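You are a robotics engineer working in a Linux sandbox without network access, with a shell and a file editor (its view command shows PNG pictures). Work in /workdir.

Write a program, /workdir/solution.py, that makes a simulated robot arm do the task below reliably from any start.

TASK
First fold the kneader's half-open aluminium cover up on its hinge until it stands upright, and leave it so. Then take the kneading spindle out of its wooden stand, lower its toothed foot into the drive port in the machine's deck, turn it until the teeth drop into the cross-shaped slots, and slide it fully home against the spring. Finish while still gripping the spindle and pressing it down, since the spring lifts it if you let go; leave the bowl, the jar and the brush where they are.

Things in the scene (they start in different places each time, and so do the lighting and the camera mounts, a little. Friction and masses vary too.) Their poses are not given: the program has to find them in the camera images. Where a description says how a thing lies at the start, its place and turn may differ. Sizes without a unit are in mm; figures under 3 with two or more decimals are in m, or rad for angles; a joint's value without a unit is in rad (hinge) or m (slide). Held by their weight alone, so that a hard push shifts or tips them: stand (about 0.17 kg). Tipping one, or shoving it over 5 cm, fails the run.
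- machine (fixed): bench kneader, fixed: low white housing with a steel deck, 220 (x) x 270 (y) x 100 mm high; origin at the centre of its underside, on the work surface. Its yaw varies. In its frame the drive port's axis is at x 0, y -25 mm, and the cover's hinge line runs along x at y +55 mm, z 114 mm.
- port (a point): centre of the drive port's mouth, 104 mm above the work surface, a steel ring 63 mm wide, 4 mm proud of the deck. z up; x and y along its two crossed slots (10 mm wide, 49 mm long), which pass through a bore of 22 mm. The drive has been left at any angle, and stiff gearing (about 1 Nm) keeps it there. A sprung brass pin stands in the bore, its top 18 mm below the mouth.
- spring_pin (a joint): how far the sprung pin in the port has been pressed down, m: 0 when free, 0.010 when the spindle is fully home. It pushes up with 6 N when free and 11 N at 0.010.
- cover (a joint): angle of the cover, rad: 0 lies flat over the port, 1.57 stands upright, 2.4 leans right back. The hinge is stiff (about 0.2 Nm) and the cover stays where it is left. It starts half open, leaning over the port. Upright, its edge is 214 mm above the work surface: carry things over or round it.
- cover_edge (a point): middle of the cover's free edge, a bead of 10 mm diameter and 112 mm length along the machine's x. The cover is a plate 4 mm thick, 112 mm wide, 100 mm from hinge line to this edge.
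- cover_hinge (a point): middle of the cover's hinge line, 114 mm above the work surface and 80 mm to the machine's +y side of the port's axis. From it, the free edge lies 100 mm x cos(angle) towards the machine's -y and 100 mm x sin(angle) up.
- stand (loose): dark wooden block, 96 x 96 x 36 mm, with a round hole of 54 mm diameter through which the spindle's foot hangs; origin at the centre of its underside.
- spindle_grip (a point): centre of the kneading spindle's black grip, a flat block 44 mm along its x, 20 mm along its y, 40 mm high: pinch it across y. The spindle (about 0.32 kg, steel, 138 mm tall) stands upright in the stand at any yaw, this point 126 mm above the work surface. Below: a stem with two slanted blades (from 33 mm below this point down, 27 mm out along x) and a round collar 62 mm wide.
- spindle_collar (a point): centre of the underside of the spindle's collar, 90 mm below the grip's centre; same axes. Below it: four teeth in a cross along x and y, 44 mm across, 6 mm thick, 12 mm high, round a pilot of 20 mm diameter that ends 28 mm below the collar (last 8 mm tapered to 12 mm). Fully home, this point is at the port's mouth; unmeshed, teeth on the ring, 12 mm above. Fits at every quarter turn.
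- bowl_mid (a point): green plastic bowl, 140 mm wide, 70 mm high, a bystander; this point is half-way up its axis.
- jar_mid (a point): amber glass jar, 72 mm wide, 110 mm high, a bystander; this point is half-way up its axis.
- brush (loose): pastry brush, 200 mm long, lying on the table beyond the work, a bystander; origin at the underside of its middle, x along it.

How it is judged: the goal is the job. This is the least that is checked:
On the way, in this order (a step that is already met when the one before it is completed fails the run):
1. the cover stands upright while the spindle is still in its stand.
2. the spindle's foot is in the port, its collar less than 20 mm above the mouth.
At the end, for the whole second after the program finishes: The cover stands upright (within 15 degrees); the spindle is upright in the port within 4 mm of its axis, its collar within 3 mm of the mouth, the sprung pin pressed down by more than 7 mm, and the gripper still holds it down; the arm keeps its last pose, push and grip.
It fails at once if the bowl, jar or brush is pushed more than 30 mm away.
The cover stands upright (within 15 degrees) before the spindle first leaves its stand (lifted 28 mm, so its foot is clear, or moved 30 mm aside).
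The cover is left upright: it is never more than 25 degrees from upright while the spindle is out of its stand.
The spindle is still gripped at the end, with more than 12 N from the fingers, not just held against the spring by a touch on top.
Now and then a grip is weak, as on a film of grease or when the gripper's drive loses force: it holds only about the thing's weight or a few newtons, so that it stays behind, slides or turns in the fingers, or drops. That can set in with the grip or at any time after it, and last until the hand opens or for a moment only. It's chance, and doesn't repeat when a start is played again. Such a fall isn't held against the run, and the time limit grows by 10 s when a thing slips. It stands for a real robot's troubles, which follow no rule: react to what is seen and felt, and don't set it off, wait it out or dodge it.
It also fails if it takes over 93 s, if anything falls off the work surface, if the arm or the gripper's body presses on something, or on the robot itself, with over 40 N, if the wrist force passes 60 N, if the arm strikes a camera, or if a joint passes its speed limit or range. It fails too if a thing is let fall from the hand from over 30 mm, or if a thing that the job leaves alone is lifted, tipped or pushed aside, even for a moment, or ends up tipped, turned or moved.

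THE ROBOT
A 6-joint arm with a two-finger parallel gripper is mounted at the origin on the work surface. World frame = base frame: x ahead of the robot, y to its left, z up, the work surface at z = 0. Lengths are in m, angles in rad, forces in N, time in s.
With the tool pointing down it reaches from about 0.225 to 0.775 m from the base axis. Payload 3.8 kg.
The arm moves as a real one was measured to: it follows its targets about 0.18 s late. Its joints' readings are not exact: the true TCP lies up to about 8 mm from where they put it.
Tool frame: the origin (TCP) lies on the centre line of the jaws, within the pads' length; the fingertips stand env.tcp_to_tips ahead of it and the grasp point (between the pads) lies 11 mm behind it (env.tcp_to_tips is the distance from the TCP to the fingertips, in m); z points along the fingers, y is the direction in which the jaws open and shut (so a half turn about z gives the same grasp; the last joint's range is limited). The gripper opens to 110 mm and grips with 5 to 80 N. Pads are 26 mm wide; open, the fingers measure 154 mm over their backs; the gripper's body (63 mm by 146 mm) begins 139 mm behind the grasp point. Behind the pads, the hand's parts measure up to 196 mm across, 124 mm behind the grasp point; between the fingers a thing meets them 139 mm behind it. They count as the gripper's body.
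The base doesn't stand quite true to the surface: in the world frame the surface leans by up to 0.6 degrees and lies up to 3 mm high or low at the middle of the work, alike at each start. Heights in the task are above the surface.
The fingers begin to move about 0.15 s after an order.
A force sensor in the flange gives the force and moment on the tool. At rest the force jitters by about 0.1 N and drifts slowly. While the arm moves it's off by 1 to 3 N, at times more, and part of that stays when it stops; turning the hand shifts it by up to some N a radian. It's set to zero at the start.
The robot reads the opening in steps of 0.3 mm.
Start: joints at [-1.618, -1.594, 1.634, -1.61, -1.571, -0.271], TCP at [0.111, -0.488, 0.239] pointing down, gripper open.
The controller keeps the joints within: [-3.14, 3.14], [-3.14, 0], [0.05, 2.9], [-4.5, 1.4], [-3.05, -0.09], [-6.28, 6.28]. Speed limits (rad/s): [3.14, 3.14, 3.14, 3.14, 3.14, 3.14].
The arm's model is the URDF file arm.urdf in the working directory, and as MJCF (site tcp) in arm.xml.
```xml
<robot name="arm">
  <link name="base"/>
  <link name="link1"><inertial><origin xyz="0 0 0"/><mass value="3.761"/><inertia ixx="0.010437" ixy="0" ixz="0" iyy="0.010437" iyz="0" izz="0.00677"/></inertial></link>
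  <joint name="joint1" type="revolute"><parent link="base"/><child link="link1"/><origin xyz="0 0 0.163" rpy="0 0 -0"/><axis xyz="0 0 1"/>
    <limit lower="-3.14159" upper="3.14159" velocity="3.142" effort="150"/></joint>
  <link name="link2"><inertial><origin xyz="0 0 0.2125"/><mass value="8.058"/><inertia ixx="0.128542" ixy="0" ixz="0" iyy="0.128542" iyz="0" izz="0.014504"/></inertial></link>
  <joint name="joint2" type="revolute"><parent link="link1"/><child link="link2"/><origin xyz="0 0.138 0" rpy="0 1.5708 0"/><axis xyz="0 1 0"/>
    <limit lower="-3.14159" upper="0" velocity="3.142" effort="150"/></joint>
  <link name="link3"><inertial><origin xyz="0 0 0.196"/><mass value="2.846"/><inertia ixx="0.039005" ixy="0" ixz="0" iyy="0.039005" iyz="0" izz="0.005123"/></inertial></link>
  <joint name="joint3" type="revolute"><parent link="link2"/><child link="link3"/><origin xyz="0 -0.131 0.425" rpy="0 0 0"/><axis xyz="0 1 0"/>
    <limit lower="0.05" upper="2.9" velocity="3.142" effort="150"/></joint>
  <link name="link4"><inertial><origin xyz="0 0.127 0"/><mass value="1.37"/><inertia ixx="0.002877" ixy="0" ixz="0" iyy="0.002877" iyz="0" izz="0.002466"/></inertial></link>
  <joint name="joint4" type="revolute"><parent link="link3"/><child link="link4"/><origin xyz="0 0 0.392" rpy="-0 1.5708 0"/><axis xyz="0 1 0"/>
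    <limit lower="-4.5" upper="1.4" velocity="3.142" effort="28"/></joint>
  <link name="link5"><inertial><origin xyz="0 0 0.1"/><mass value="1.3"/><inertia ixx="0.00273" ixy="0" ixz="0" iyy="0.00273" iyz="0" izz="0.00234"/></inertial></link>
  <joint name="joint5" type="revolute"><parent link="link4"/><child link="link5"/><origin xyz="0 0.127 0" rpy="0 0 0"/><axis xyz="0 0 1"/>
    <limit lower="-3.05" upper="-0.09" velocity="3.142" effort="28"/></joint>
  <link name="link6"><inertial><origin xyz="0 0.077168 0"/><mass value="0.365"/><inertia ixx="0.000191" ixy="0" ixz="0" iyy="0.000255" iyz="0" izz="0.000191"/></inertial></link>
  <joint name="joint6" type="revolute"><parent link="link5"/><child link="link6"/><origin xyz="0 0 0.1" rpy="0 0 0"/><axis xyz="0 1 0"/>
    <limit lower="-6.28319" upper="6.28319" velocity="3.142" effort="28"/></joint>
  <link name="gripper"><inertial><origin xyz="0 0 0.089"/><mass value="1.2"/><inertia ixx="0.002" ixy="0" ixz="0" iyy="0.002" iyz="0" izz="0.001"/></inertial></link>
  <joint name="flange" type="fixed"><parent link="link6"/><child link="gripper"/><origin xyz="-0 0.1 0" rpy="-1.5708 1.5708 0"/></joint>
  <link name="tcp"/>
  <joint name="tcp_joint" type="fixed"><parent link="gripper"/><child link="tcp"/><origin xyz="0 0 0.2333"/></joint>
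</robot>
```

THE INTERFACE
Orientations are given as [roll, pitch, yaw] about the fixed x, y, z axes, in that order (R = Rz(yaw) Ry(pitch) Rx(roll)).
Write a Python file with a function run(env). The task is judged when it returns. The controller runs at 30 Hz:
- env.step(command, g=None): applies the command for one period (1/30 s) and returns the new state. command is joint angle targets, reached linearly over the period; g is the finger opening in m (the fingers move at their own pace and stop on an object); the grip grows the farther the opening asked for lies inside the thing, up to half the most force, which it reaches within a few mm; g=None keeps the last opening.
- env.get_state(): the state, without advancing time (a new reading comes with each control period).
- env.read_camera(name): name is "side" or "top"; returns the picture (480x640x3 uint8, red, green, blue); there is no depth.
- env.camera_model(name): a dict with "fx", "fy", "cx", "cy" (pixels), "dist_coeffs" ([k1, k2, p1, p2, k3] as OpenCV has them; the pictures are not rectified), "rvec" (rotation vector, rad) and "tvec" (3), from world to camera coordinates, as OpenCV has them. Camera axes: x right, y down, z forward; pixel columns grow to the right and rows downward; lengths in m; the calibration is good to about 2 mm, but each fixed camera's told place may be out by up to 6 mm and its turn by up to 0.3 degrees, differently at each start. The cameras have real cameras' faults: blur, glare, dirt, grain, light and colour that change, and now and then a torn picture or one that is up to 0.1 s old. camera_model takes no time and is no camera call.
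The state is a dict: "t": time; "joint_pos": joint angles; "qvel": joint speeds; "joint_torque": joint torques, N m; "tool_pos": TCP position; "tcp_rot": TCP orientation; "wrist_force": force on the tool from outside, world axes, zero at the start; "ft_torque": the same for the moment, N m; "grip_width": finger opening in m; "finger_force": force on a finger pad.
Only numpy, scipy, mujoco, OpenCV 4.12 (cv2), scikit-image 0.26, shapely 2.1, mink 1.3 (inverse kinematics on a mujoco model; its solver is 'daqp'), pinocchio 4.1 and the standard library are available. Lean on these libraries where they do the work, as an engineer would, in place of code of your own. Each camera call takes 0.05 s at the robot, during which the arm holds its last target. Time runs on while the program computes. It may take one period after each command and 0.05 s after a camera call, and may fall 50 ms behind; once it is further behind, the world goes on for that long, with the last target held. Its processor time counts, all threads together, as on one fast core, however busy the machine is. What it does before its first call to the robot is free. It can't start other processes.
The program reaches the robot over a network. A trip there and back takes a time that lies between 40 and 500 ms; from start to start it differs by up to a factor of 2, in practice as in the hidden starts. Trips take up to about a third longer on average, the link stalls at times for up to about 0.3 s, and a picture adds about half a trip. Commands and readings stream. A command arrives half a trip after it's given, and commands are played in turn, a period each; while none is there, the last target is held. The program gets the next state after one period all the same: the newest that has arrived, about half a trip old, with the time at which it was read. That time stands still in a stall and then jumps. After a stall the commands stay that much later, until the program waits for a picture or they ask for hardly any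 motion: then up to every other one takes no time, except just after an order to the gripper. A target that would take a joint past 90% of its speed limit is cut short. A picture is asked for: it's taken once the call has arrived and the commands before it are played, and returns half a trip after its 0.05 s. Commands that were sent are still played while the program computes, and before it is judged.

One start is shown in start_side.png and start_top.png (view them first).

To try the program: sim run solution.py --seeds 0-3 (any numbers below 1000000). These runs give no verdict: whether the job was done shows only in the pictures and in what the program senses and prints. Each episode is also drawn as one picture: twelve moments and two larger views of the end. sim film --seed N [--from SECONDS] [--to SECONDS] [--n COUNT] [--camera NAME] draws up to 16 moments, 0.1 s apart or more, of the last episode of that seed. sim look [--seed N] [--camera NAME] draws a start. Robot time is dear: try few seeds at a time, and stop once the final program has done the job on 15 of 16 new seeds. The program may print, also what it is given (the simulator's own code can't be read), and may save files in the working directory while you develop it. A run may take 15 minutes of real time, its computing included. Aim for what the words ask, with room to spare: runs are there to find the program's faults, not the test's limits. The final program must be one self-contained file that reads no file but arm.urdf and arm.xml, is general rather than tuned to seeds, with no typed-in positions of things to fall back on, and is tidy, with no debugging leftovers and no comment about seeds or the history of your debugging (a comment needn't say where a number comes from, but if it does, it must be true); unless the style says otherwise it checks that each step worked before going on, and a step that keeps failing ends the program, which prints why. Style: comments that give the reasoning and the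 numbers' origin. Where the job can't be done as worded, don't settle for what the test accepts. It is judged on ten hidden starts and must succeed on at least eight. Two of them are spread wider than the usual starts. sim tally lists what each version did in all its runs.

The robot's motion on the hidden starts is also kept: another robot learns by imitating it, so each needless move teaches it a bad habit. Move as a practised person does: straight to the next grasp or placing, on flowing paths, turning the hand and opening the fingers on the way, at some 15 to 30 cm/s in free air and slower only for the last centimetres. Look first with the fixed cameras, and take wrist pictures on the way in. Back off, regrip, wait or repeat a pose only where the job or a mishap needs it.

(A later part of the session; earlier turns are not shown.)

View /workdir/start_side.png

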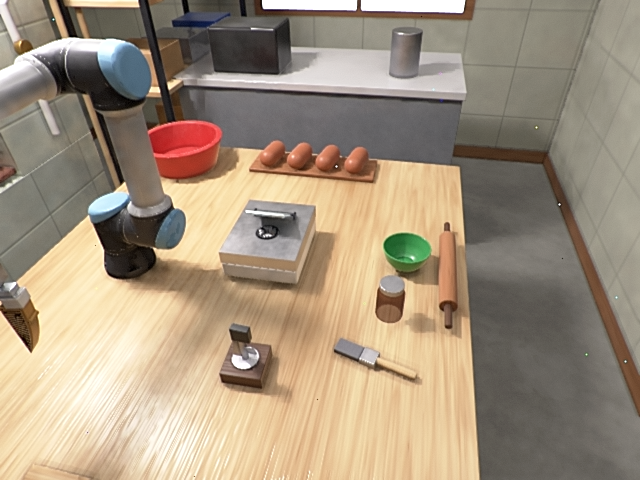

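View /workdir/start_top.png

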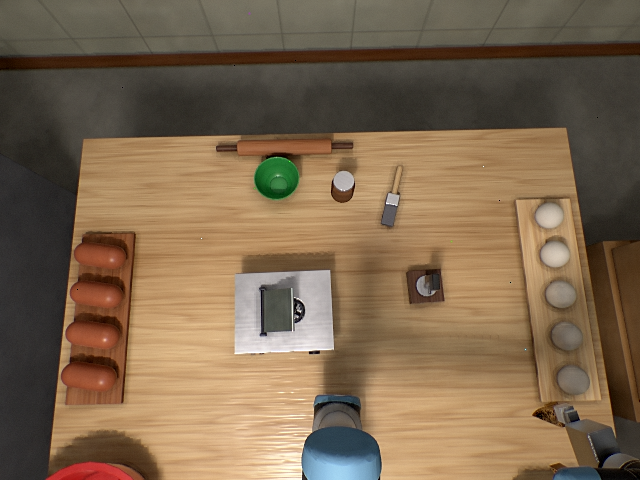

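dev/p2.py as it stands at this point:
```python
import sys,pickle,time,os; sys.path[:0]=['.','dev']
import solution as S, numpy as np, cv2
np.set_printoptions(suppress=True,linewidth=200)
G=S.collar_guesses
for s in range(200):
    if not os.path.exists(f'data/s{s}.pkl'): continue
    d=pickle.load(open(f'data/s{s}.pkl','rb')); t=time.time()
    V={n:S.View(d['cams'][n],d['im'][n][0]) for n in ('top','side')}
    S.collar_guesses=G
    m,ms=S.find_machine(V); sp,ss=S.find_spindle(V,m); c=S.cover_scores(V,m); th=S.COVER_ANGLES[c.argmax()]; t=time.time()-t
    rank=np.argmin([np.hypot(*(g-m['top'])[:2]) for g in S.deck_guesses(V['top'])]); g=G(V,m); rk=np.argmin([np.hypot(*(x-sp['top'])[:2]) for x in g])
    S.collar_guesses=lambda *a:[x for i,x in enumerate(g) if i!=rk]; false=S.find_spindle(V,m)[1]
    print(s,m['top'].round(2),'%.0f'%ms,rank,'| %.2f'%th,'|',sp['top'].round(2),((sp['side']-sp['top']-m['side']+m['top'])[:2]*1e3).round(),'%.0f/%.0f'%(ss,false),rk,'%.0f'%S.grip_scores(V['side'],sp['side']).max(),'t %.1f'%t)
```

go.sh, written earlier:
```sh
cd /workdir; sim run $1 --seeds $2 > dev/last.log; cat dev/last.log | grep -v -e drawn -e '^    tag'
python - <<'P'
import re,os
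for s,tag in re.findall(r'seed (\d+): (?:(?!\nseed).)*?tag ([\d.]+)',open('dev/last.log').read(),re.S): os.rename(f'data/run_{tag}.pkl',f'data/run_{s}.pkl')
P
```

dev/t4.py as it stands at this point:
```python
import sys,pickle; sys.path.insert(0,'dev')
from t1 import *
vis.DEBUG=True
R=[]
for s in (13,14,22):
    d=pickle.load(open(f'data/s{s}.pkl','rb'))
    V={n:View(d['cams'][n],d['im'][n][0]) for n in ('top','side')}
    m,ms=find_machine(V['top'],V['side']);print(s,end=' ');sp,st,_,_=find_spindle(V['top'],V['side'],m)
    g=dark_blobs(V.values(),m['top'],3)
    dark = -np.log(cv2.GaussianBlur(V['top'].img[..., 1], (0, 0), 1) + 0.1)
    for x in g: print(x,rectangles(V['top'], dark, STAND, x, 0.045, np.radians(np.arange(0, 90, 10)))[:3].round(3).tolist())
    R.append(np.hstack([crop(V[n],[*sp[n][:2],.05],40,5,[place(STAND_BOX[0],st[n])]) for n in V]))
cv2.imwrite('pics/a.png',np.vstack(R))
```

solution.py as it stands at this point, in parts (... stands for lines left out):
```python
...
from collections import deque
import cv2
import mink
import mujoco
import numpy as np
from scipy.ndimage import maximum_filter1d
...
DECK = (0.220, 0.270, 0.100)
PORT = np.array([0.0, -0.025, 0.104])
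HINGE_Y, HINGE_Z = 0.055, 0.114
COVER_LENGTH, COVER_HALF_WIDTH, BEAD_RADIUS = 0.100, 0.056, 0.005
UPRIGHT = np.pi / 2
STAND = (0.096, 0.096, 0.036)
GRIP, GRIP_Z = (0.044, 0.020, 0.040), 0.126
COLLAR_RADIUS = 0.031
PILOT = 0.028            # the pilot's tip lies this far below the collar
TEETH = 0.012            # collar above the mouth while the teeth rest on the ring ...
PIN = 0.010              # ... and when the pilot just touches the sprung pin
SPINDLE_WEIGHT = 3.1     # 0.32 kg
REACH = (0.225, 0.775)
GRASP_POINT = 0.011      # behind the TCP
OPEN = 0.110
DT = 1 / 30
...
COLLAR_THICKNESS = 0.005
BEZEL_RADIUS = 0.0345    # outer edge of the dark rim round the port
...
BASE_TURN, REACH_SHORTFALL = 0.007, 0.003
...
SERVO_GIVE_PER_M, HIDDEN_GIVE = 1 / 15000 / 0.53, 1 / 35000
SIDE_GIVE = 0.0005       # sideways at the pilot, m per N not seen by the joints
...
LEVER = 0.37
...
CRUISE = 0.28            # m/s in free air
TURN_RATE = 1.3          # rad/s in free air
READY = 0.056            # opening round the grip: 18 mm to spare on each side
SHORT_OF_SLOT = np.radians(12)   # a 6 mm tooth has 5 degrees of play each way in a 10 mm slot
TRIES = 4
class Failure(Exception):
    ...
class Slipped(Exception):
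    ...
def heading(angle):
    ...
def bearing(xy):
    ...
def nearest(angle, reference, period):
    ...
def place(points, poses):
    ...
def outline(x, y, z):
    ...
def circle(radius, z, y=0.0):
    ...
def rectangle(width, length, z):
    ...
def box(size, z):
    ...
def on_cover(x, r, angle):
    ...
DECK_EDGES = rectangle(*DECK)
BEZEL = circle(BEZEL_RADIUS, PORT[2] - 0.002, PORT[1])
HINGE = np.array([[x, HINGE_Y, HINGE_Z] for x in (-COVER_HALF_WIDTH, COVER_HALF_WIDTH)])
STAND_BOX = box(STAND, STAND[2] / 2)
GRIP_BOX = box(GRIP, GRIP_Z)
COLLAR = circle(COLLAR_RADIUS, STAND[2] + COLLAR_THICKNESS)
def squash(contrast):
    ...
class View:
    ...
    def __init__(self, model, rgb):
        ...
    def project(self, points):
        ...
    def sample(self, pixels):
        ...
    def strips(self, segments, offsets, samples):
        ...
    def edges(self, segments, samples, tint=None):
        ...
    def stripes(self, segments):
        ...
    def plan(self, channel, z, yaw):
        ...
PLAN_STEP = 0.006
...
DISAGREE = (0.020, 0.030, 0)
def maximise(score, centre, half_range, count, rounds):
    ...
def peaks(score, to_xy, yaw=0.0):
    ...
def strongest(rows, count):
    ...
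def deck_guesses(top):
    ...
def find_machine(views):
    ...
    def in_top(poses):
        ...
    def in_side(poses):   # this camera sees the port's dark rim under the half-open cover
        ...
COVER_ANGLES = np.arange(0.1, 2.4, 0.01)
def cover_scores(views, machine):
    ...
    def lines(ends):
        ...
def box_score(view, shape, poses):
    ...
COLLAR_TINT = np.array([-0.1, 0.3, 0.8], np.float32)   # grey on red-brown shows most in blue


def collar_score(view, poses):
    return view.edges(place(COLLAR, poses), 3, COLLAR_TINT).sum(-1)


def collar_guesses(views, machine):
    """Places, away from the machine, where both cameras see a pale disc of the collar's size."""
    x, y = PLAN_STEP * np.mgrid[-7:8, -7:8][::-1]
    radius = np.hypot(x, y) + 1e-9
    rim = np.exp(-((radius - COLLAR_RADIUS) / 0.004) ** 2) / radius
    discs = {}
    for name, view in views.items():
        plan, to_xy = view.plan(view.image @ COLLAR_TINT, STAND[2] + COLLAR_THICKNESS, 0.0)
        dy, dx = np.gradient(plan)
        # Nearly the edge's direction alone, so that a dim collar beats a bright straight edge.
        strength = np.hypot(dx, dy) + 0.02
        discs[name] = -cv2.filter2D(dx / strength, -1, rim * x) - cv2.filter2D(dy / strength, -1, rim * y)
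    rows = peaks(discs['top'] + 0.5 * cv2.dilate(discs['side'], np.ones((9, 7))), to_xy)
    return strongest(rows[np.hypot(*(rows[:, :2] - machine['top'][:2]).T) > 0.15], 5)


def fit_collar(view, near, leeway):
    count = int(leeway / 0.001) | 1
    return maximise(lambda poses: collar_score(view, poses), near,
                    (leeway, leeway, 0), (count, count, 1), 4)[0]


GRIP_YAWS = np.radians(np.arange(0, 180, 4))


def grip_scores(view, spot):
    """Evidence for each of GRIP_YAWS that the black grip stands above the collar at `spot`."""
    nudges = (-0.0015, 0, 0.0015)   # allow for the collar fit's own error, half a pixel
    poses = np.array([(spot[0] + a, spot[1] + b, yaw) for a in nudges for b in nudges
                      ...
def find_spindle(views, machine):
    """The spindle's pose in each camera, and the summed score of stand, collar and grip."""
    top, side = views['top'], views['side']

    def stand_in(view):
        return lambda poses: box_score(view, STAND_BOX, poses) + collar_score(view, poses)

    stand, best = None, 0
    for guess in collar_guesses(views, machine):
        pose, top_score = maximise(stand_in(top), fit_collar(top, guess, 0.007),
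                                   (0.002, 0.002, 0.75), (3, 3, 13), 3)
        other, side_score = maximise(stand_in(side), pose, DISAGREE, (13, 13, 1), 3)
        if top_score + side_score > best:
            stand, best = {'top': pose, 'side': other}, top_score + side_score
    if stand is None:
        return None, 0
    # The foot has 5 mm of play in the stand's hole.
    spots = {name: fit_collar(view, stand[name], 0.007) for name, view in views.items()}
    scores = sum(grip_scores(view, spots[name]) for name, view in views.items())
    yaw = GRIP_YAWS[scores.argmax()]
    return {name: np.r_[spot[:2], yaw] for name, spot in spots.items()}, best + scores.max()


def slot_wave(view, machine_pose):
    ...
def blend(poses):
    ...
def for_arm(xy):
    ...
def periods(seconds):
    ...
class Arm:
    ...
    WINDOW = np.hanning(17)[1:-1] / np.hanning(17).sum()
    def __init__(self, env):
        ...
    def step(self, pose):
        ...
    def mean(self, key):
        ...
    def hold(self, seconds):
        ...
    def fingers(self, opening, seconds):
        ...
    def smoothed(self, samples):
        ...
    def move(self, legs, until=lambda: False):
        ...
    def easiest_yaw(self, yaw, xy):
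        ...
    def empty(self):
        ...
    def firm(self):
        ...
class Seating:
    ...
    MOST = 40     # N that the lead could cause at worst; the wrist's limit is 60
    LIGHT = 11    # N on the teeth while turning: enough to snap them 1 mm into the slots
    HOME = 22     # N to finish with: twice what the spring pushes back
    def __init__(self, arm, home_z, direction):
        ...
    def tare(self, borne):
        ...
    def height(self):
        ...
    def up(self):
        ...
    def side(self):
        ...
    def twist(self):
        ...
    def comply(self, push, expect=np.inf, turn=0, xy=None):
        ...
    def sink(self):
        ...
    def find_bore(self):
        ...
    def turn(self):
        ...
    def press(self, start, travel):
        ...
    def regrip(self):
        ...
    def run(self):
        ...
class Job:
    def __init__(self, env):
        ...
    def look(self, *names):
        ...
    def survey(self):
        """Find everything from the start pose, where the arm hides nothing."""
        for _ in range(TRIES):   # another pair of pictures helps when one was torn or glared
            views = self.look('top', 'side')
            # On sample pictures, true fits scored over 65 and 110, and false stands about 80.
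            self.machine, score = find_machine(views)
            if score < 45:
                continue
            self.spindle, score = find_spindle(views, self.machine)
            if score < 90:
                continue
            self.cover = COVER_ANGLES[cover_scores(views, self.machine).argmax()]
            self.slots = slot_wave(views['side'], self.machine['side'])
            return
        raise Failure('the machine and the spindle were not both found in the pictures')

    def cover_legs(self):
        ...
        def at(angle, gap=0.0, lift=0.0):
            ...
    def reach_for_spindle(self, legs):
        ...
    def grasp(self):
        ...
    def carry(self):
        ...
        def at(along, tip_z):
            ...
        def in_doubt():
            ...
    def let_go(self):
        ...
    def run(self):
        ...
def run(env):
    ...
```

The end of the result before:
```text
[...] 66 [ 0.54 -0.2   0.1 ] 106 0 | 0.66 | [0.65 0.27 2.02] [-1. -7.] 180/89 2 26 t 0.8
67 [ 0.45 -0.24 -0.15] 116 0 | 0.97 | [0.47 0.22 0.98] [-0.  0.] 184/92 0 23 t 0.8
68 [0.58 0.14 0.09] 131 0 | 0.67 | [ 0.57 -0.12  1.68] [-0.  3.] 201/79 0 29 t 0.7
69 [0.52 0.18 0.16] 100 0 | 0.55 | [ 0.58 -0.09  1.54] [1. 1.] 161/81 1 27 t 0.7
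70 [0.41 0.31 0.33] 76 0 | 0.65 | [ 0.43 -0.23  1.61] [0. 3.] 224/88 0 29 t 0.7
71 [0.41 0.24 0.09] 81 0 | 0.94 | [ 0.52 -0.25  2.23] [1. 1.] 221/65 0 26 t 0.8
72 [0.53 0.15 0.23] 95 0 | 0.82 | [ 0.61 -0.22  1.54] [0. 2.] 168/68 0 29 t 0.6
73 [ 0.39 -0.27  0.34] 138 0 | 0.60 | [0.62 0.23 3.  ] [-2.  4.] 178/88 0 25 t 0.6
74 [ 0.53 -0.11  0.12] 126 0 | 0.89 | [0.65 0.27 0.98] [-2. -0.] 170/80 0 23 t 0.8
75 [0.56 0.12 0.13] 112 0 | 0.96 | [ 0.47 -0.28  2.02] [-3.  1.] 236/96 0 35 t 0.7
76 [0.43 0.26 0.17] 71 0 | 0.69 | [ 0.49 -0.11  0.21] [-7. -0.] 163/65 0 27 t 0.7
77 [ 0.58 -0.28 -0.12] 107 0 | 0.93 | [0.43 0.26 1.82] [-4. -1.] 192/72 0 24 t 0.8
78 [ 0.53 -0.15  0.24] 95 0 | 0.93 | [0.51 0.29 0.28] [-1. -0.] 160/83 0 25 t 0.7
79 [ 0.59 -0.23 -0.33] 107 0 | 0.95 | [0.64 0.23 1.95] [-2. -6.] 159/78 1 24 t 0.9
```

```bash
cd /workdir; python - <<'E'
s=open('solution.py').read()
i=s.index("def collar_guesses("); j=s.index("def fit_collar(")
s=s[:i]+'''def collar_guesses(views, machine):
    """Places, away from the machine, where both cameras see a pale disc on a dark patch."""
    x, y = PLAN_STEP * np.mgrid[-7:8, -7:8][::-1]
    radius = np.hypot(x, y) + 1e-9
    rim = np.exp(-((radius - COLLAR_RADIUS) / 0.004) ** 2) / radius
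    neighbours = np.round(0.084 / PLAN_STEP * heading(np.arange(8) * np.pi / 4).T).astype(int)
    scores = {}
    for name, view in views.items():
        plan, to_xy = view.plan(view.image, STAND[2] + COLLAR_THICKNESS, 0.0)
        # Nearly the edges' direction alone, so that a dim collar beats a bright straight edge.
        dy, dx = np.gradient(plan @ COLLAR_TINT)
        strength = np.hypot(dx, dy) + 0.02
        disc = -cv2.filter2D(dx / strength, -1, rim * x) - cv2.filter2D(dy / strength, -1, rim * y)
        # Darker than six of eight neighbours; the others may be shadows or other things.
        light = np.log(plan[..., 1] + 0.05)
        around = np.sort([np.roll(cv2.blur(light, (5, 5)), n, (0, 1)) for n in neighbours], 0)[2]
        patch = np.sqrt(np.maximum(around - cv2.blur(light, (15, 15)), 0))
        scores[name] = disc + WP * patch
    rows = peaks(scores['top'] + WS * cv2.dilate(scores['side'], np.ones((9, 7))), to_xy)
    global ROWS; ROWS = rows[np.hypot(*(rows[:, :2] - machine['top'][:2]).T) > 0.15]
    return strongest(rows[np.hypot(*(rows[:, :2] - machine['top'][:2]).T) > 0.15], 5)


'''+s[j:]
open('dev/tune.py','w').write(s+"\nWP=40;WS=.7\n")
E
cat > dev/p3.py <<'E'
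import sys,pickle; sys.path[:0]=['.','dev']
import tune as S, numpy as np
D=[]
for s in range(80):
    d=pickle.load(open(f'data/s{s}.pkl','rb')); V={n:S.View(d['cams'][n],d['im'][n][0]) for n in ('top','side')}
    m,_=S.find_machine(V); sp,ss=S.find_spindle(V,m); D.append((V,m,sp))
    if ss<150: print(s,sp['top'].round(3),ss)
for wp in (0,20,40,60,90):
  for ws in (.5,1):
    S.WP,S.WS=wp,ws; r=[];dd=[]
    for V,m,sp in D:
        S.collar_guesses(V,m); R=S.ROWS; d=np.hypot(*(R[:,:2]-sp['top'][:2]).T); near=d<.04
        r.append(R[near,3].max()/R[~near,3].max() if near.any() else 0); dd.append(d[near][R[near,3].argmax()] if near.any() else 1)
    print(wp,ws,np.sort(r)[:6].round(2),np.argsort(r)[:4],np.sort(dd)[-4:].round(3))
E
python dev/p3.py
```

```text
36 [ 0.577 -0.26   0.559] 130.35136001564064
38 [ 0.493 -0.326  0.489] 145.09276446094592
39 [0.54  0.138 1.885] 148.49976877242833
42 [ 0.583 -0.213  0.489] 143.8186709007884
55 [0.525 0.166 2.164] 149.89605997581748
59 [0.627 0.064 2.025] 102.40143021913337
69 [ 0.551 -0.094  1.606] 109.06084763895966
0 0.5 [0.64 0.69 0.78 0.83 0.84 0.84] [42 63 59  1] [0.007 0.023 0.024 0.027]
0 1 [0.67 0.82 0.9  0.9  0.91 0.93] [63 42 36 17] [0.007 0.023 0.024 0.027]
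20 0.5 [0.87 0.92 1.05 1.07 1.11 1.11] [59 42 63  1] [0.005 0.006 0.007 0.021]
20 1 [1.02 1.12 1.13 1.14 1.14 1.19] [59  1 36 17] [0.005 0.006 0.007 0.021]
40 0.5 [0.92 1.11 1.13 1.18 1.18 1.18] [59 42 11 63] [0.006 0.006 0.007 0.009]
40 1 [0.95 1.12 1.17 1.19 1.2  1.24] [59 41 63 17] [0.006 0.006 0.007 0.009]
60 0.5 [1.07 1.11 1.14 1.15 1.15 1.23] [59 41 63 13] [0.005 0.005 0.006 0.009]
60 1 [0.99 1.07 1.11 1.12 1.13 1.13] [59 41 63 17] [0.005 0.005 0.006 0.009]
90 0.5 [1.03 1.09 1.11 1.11 1.12 1.13] [41 13 74 63] [0.009 0.02  0.022 0.024]
90 1 [1.01 1.03 1.03 1.03 1.05 1.07] [74 59 61 41] [0.016 0.02  0.022 0.024]
```

```bash
cd /workdir; python - <<'E'
s=open('dev/tune.py').read().replace("\nWP=40;WS=.7\n","")
def rep(a,b):
    global s
    assert s.count(a)==1,(s.count(a),a); s=s.replace(a,b)
rep("scores[name] = disc + WP * patch","scores[name] = disc + 40 * patch   # this weight ranked the true stand best on sample pictures")
rep("WS * cv2","0.7 * cv2")
rep("    global ROWS; ROWS = rows[np.hypot(*(rows[:, :2] - machine['top'][:2]).T) > 0.15]\n","")
rep("""    count = int(leeway / 0.001) | 1
""","""    count = int(2 * leeway / 0.003) | 1   # steps of about a pixel
""")
rep("(leeway, leeway, 0), (count, count, 1), 4)","(leeway, leeway, 0), (count, count, 1), 5)")
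rep("        pose, top_score = maximise(stand_in(top), fit_collar(top, guess, 0.007),","        # Start from the collar: the stand's own outline is easily mistaken for its shadow's.\n        pose, top_score = maximise(stand_in(top), fit_collar(top, guess, 0.045),")
rep("true fits scored over 65 and 110, and false stands about 80.","true machines scored over 70 and a false one 30;\n            # true spindles scored over 125 and false ones under 100.")
rep("if score < 90:","if score < 108:")
open('solution.py','w').write(s)
E
python dev/p2.py > dev/p2.log; sort -t'|' -k3 dev/p2.log | awk '{print}' > /dev/null; python - <<'E'
import re
R=[(int(m[2]),int(m[3]),int(m[4]),m[1],l.strip()) for l in open('/workdir/dev/p2.log') for m in [re.search(r'(\[[^\[]*\]) (\d+)/(\d+) (\d)',l)]]
for r in sorted(R)[:6]: print(r[4])
print(max(r[1] for r in R),[r[4] for r in R if r[2]>0]); print([r[4] for r in R if max(abs(float(x)) for x in r[3][1:-1].split())>6])
E
```

```text
59 [ 0.61 -0.33 -0.09] 99 0 | 0.90 | [0.64 0.08 2.02] [ 1. -0.] 130/77 1 28 t 0.9
39 [ 0.6  -0.31 -0.13] 154 0 | 0.65 | [0.54 0.14 1.88] [ 2. -5.] 149/83 0 24 t 0.9
55 [ 0.46 -0.18 -0.19] 125 0 | 0.63 | [0.53 0.17 2.16] [-2.  4.] 150/85 0 25 t 0.9
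62 [ 0.57 -0.16 -0.15] 106 0 | 0.61 | [0.49 0.11 2.51] [-2. -1.] 155/75 0 29 t 0.8
32 [ 0.63 -0.13 -0.12] 87 0 | 0.75 | [0.46 0.21 0.35] [-1.  4.] 158/82 0 30 t 0.9
22 [ 0.41 -0.26  0.11] 102 0 | 0.66 | [0.48 0.05 0.14] [-1.  3.] 158/87 0 33 t 0.8
239 ['59 [ 0.61 -0.33 -0.09] 99 0 | 0.90 | [0.64 0.08 2.02] [ 1. -0.] 130/77 1 28 t 0.9']
['35 [ 0.48 -0.35  0.31] 119 0 | 0.56 | [0.42 0.23 1.95] [ 2. -8.] 186/81 0 27 t 0.9', '50 [0.57 0.09 0.33] 114 0 | 0.60 | [ 0.4  -0.2   2.58] [2. 7.] 219/85 0 31 t 0.8', '65 [ 0.61  0.23 -0.23] 93 0 | 0.66 | [ 0.64 -0.12  2.58] [-1. 10.] 235/86 0 28 t 0.8', '66 [ 0.54 -0.2   0.1 ] 106 0 | 0.66 | [0.65 0.27 2.02] [-2. -7.] 180/89 0 26 t 0.9', '76 [0.43 0.26 0.17] 71 0 | 0.69 | [ 0.49 -0.11  0.28] [-7. -0.] 163/53 0 27 t 0.9']
```

```bash
cd /workdir; awk '{print}' dev/p2.log | grep -E '[0-9]+/(9[0-9]|[0-9]{3}) '; cat > dev/wrap.py <<'E'

import pickle
_LOG=[];_SHOTS=[];_INFO={}
_step=Arm.step
def _s(self,pose):
    _step(self,pose); s=self.state
    _LOG.append(np.r_[s['t'],self.pose[:4],s['tool_pos'],s['tcp_rot'][2],s['wrist_force'],s['ft_torque'],s['grip_width'],s['finger_force'],self.configuration.q])
Arm.step=_s
def _trace(name):
    f=getattr(Seating,name)
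    def g(self,*a):
        if 'aim' not in _INFO: _INFO.update(aim=self.arm.pose.copy(),k=len(_LOG))
        try: return f(self,*a)
        finally: print('  %.1f %s h %.1f up %.1f side %.1f dxy %s dyaw %.0f'%(self.arm.state['t'],name,self.height*1e3,self.up,np.hypot(*self.side),((self.arm.state['tool_pos'][:2]+SIDE_GIVE*self.side-_INFO['aim'][:2])*1e3).round(1),np.degrees(self.arm.pose[3]-_INFO['aim'][3])))
    setattr(Seating,name,g)
for _n in ('sink','find_bore','turn','press','regrip'): _trace(_n)
_grasp=Job.grasp
def _g(self):
    a=self.spindle['side']; _grasp(self); print('  %.1f grasp shift'%self.arm.state['t'],((self.spindle['side']-a)[:2]*1e3).round(1)); _INFO.update(m=self.machine,sp=self.spindle)
Job.grasp=_g
class _Env:
    def __init__(s,e): s.e=e
    def __getattr__(s,k): return getattr(s.e,k)
    def read_camera(s,n):
        im=s.e.read_camera(n); _SHOTS.append((len(_SHOTS),n,im,None,None)); return im
_run=run
def run(env):
    e=_Env(env)
    try: _run(e); e.read_camera('side')
    finally:
        cams={n:env.camera_model(n) for n in ('side','top')}; tag='%.5f'%abs(cams['top']['tvec'][1]); print('tag',tag)
        pickle.dump(dict(cams=cams,shots=_SHOTS,info=_INFO,log=np.array(_LOG)),open('/workdir/data/run_%s.pkl'%tag,'wb'))
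E
mkdir -p data/v1; mv data/run_* data/v1/; cat solution.py dev/wrap.py > dev/ex.py; bash dev/go.sh dev/ex.py 12-19
```

```text
9 [ 0.61 -0.26  0.19] 107 0 | 0.96 | [0.51 0.18 2.09] [1. 2.] 179/98 0 24 t 0.9
15 [ 0.49  0.12 -0.32] 95 0 | 0.57 | [ 0.56 -0.35  2.86] [-1.  3.] 240/239 0 31 t 0.6
16 [ 0.59 -0.35 -0.1 ] 130 0 | 0.93 | [0.41 0.21 2.44] [ 1. -1.] 170/94 0 27 t 0.9
33 [ 0.51  0.29 -0.17] 96 0 | 0.64 | [ 0.55 -0.23  0.91] [0. 4.] 201/92 0 28 t 0.8
40 [ 0.51 -0.21 -0.13] 98 0 | 0.66 | [0.51 0.18 0.  ] [5. 3.] 204/93 0 26 t 1.0
57 [ 0.46  0.2  -0.11] 120 0 | 0.81 | [ 0.57 -0.13  1.82] [1. 2.] 215/94 0 28 t 0.9
61 [ 0.46 -0.17  0.14] 123 0 | 0.67 | [0.61 0.13 0.42] [ 0. -2.] 173/92 0 30 t 0.9
67 [ 0.45 -0.24 -0.15] 116 0 | 0.97 | [0.47 0.22 0.98] [0. 0.] 184/92 0 23 t 0.8
75 [0.56 0.12 0.13] 112 0 | 0.96 | [ 0.47 -0.28  2.02] [-3.  1.] 235/96 0 35 t 0.8
seed 12: ran (26.52 s, 0.15 s of it while the program computed)
  peaks (forces smoothed over 0.04 s; joint_speed as a share of its limit): {'wrist_N': 19.44, 'joint_speed': 0.29}
  printed:
      8.5 grasp shift [-1.2 -0.1]
    Cover at 88 degrees.
      21.7 sink h 12.6 up 10.7 side 1.5 dxy [-0.6 -0.1] dyaw 0
      22.5 turn h 12.0 up -0.3 side 1.3 dxy [ 0.5 -0.7] dyaw -14
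      24.8 press h 0.5 up 22.4 side 3.9 dxy [0.  0.3] dyaw -14
    Spindle home after 12.1 mm of travel, held down with 22 N in a grip of 39 N.
seed 13: ran (27.05 s, 0.21 s of it while the program computed)
  peaks (forces smoothed over 0.04 s; joint_speed as a share of its limit): {'wrist_N': 19.6, 'joint_speed': 0.26}
  printed:
      8.5 grasp shift [ 2.7 -0.1]
    Cover at 89 degrees.
      21.9 sink h 12.4 up 18.6 side 3.7 dxy [-0.4  2.1] dyaw 0
      22.8 turn h 12.1 up -0.4 side 0.7 dxy [0.9 1. ] dyaw -16
      25.3 press h 0.6 up 20.6 side 4.2 dxy [0.6 3.3] dyaw -16
    Spindle home after 11.9 mm of travel, held down with 21 N in a grip of 40 N.
seed 14: ran (25.55 s, 0.18 s of it while the program computed)
  peaks (forces smoothed over 0.04 s; joint_speed as a share of its limit): {'wrist_N': 17.59, 'joint_speed': 0.18}
  printed:
      8.8 grasp shift [-0.6  0.5]
    Cover at 87 degrees.
      20.6 sink h 12.8 up 9.8 side 1.8 dxy [-0.7  0.6] dyaw 0
      21.6 turn h 12.2 up 2.0 side 0.3 dxy [-0.2  0. ] dyaw -14
      23.8 press h 0.5 up 21.5 side 3.3 dxy [-1.3  1.2] dyaw -14
    Spindle home after 12.3 mm of travel, held down with 22 N in a grip of 40 N.
seed 15: ran (27.17 s, 0.17 s of it while the program computed)
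  peaks (forces smoothed over 0.04 s; joint_speed as a share of its limit): {'wrist_N': 25.64, 'joint_speed': 0.26}
  printed:
      10.2 grasp shift [-0.2 -0.7]
    Cover at 87 degrees.
      22.3 sink h 11.1 up 5.9 side 1.4 dxy [-1.1 -0. ] dyaw 0
      23.0 turn h 10.6 up 0.9 side 0.2 dxy [-0.8 -0.1] dyaw 11
      25.4 press h -1.1 up 21.8 side 3.9 dxy [-2.6 -0. ] dyaw 11
    Spindle home after 12.3 mm of travel, held down with 22 N in a grip of 39 N.
seed 16: ran (24.44 s, 0.13 s of it while the program computed)
  peaks (forces smoothed over 0.04 s; joint_speed as a share of its limit): {'wrist_N': 17.95, 'joint_speed': 0.29}
  printed:
      8.6 grasp shift [-4.2 -5. ]
    Cover at 82 degrees.
      19.5 sink h 12.8 up 9.7 side 1.8 dxy [-1.3 -0.5] dyaw 0
      20.6 turn h 11.9 up 0.8 side 1.5 dxy [-0.8 -1.6] dyaw -19
      22.7 press h 0.6 up 21.3 side 4.3 dxy [-2.7 -0.4] dyaw -19
    Spindle home after 12.2 mm of travel, held down with 21 N in a grip of 38 N.
seed 17: ran (29.08 s, 0.11 s of it while the program computed)
  peaks (forces smoothed over 0.04 s; joint_speed as a share of its limit): {'wrist_N': 19.45, 'joint_speed': 0.25}
  printed:
      10.1 grasp shift [-3.1 -1.5]
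    Cover at 89 degrees.
      22.8 sink h 11.5 up 8.3 side 2.1 dxy [-1.4  0.1] dyaw 0
      24.3 turn h 10.9 up 0.5 side 0.2 dxy [-1.   0.2] dyaw 21
      27.1 press h -0.9 up 20.8 side 4.2 dxy [-3.6  0. ] dyaw 21
    Spindle home after 12.3 mm of travel, held down with 21 N in a grip of 40 N.
seed 18: ran (31.18 s, 0.12 s of it while the program computed)
  peaks (forces smoothed over 0.04 s; joint_speed as a share of its limit): {'wrist_N': 17.49, 'joint_speed': 0.26}
  printed:
      10.4 grasp shift [-0.8  1.5]
    Cover at 87 degrees.
    Trying again: the spindle slid out of the hand.
      15.9 grasp shift [-0.8  1.5]
    Cover at 87 degrees.
      26.3 sink h 11.2 up 6.9 side 1.2 dxy [-0.6  2. ] dyaw 0
      27.2 turn h 10.4 up -0.8 side 0.3 dxy [-0.3  2. ] dyaw -15
      29.4 press h -1.0 up 19.2 side 2.9 dxy [-1.2  1.8] dyaw -15
    Spindle home after 12.2 mm of travel, held down with 19 N in a grip of 40 N.
seed 19: ran (26.7 s, 0.13 s of it while the program computed)
  peaks (forces smoothed over 0.04 s; joint_speed as a share of its limit): {'wrist_N': 19.35, 'joint_speed': 0.2}
  printed:
      8.3 grasp shift [-0.1 -0.7]
    Cover at 89 degrees.
      21.2 sink h 12.3 up 8.4 side 1.3 dxy [ 0.  -2.8] dyaw 0
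      22.2 turn h 11.7 up 0.0 side 2.1 dxy [ 0.8 -4.3] dyaw -15
      24.7 press h 0.2 up 20.1 side 3.6 dxy [-1.1 -4. ] dyaw -15
    Spindle home after 12.2 mm of travel, held down with 20 N in a grip of 39 N.
8 run
```

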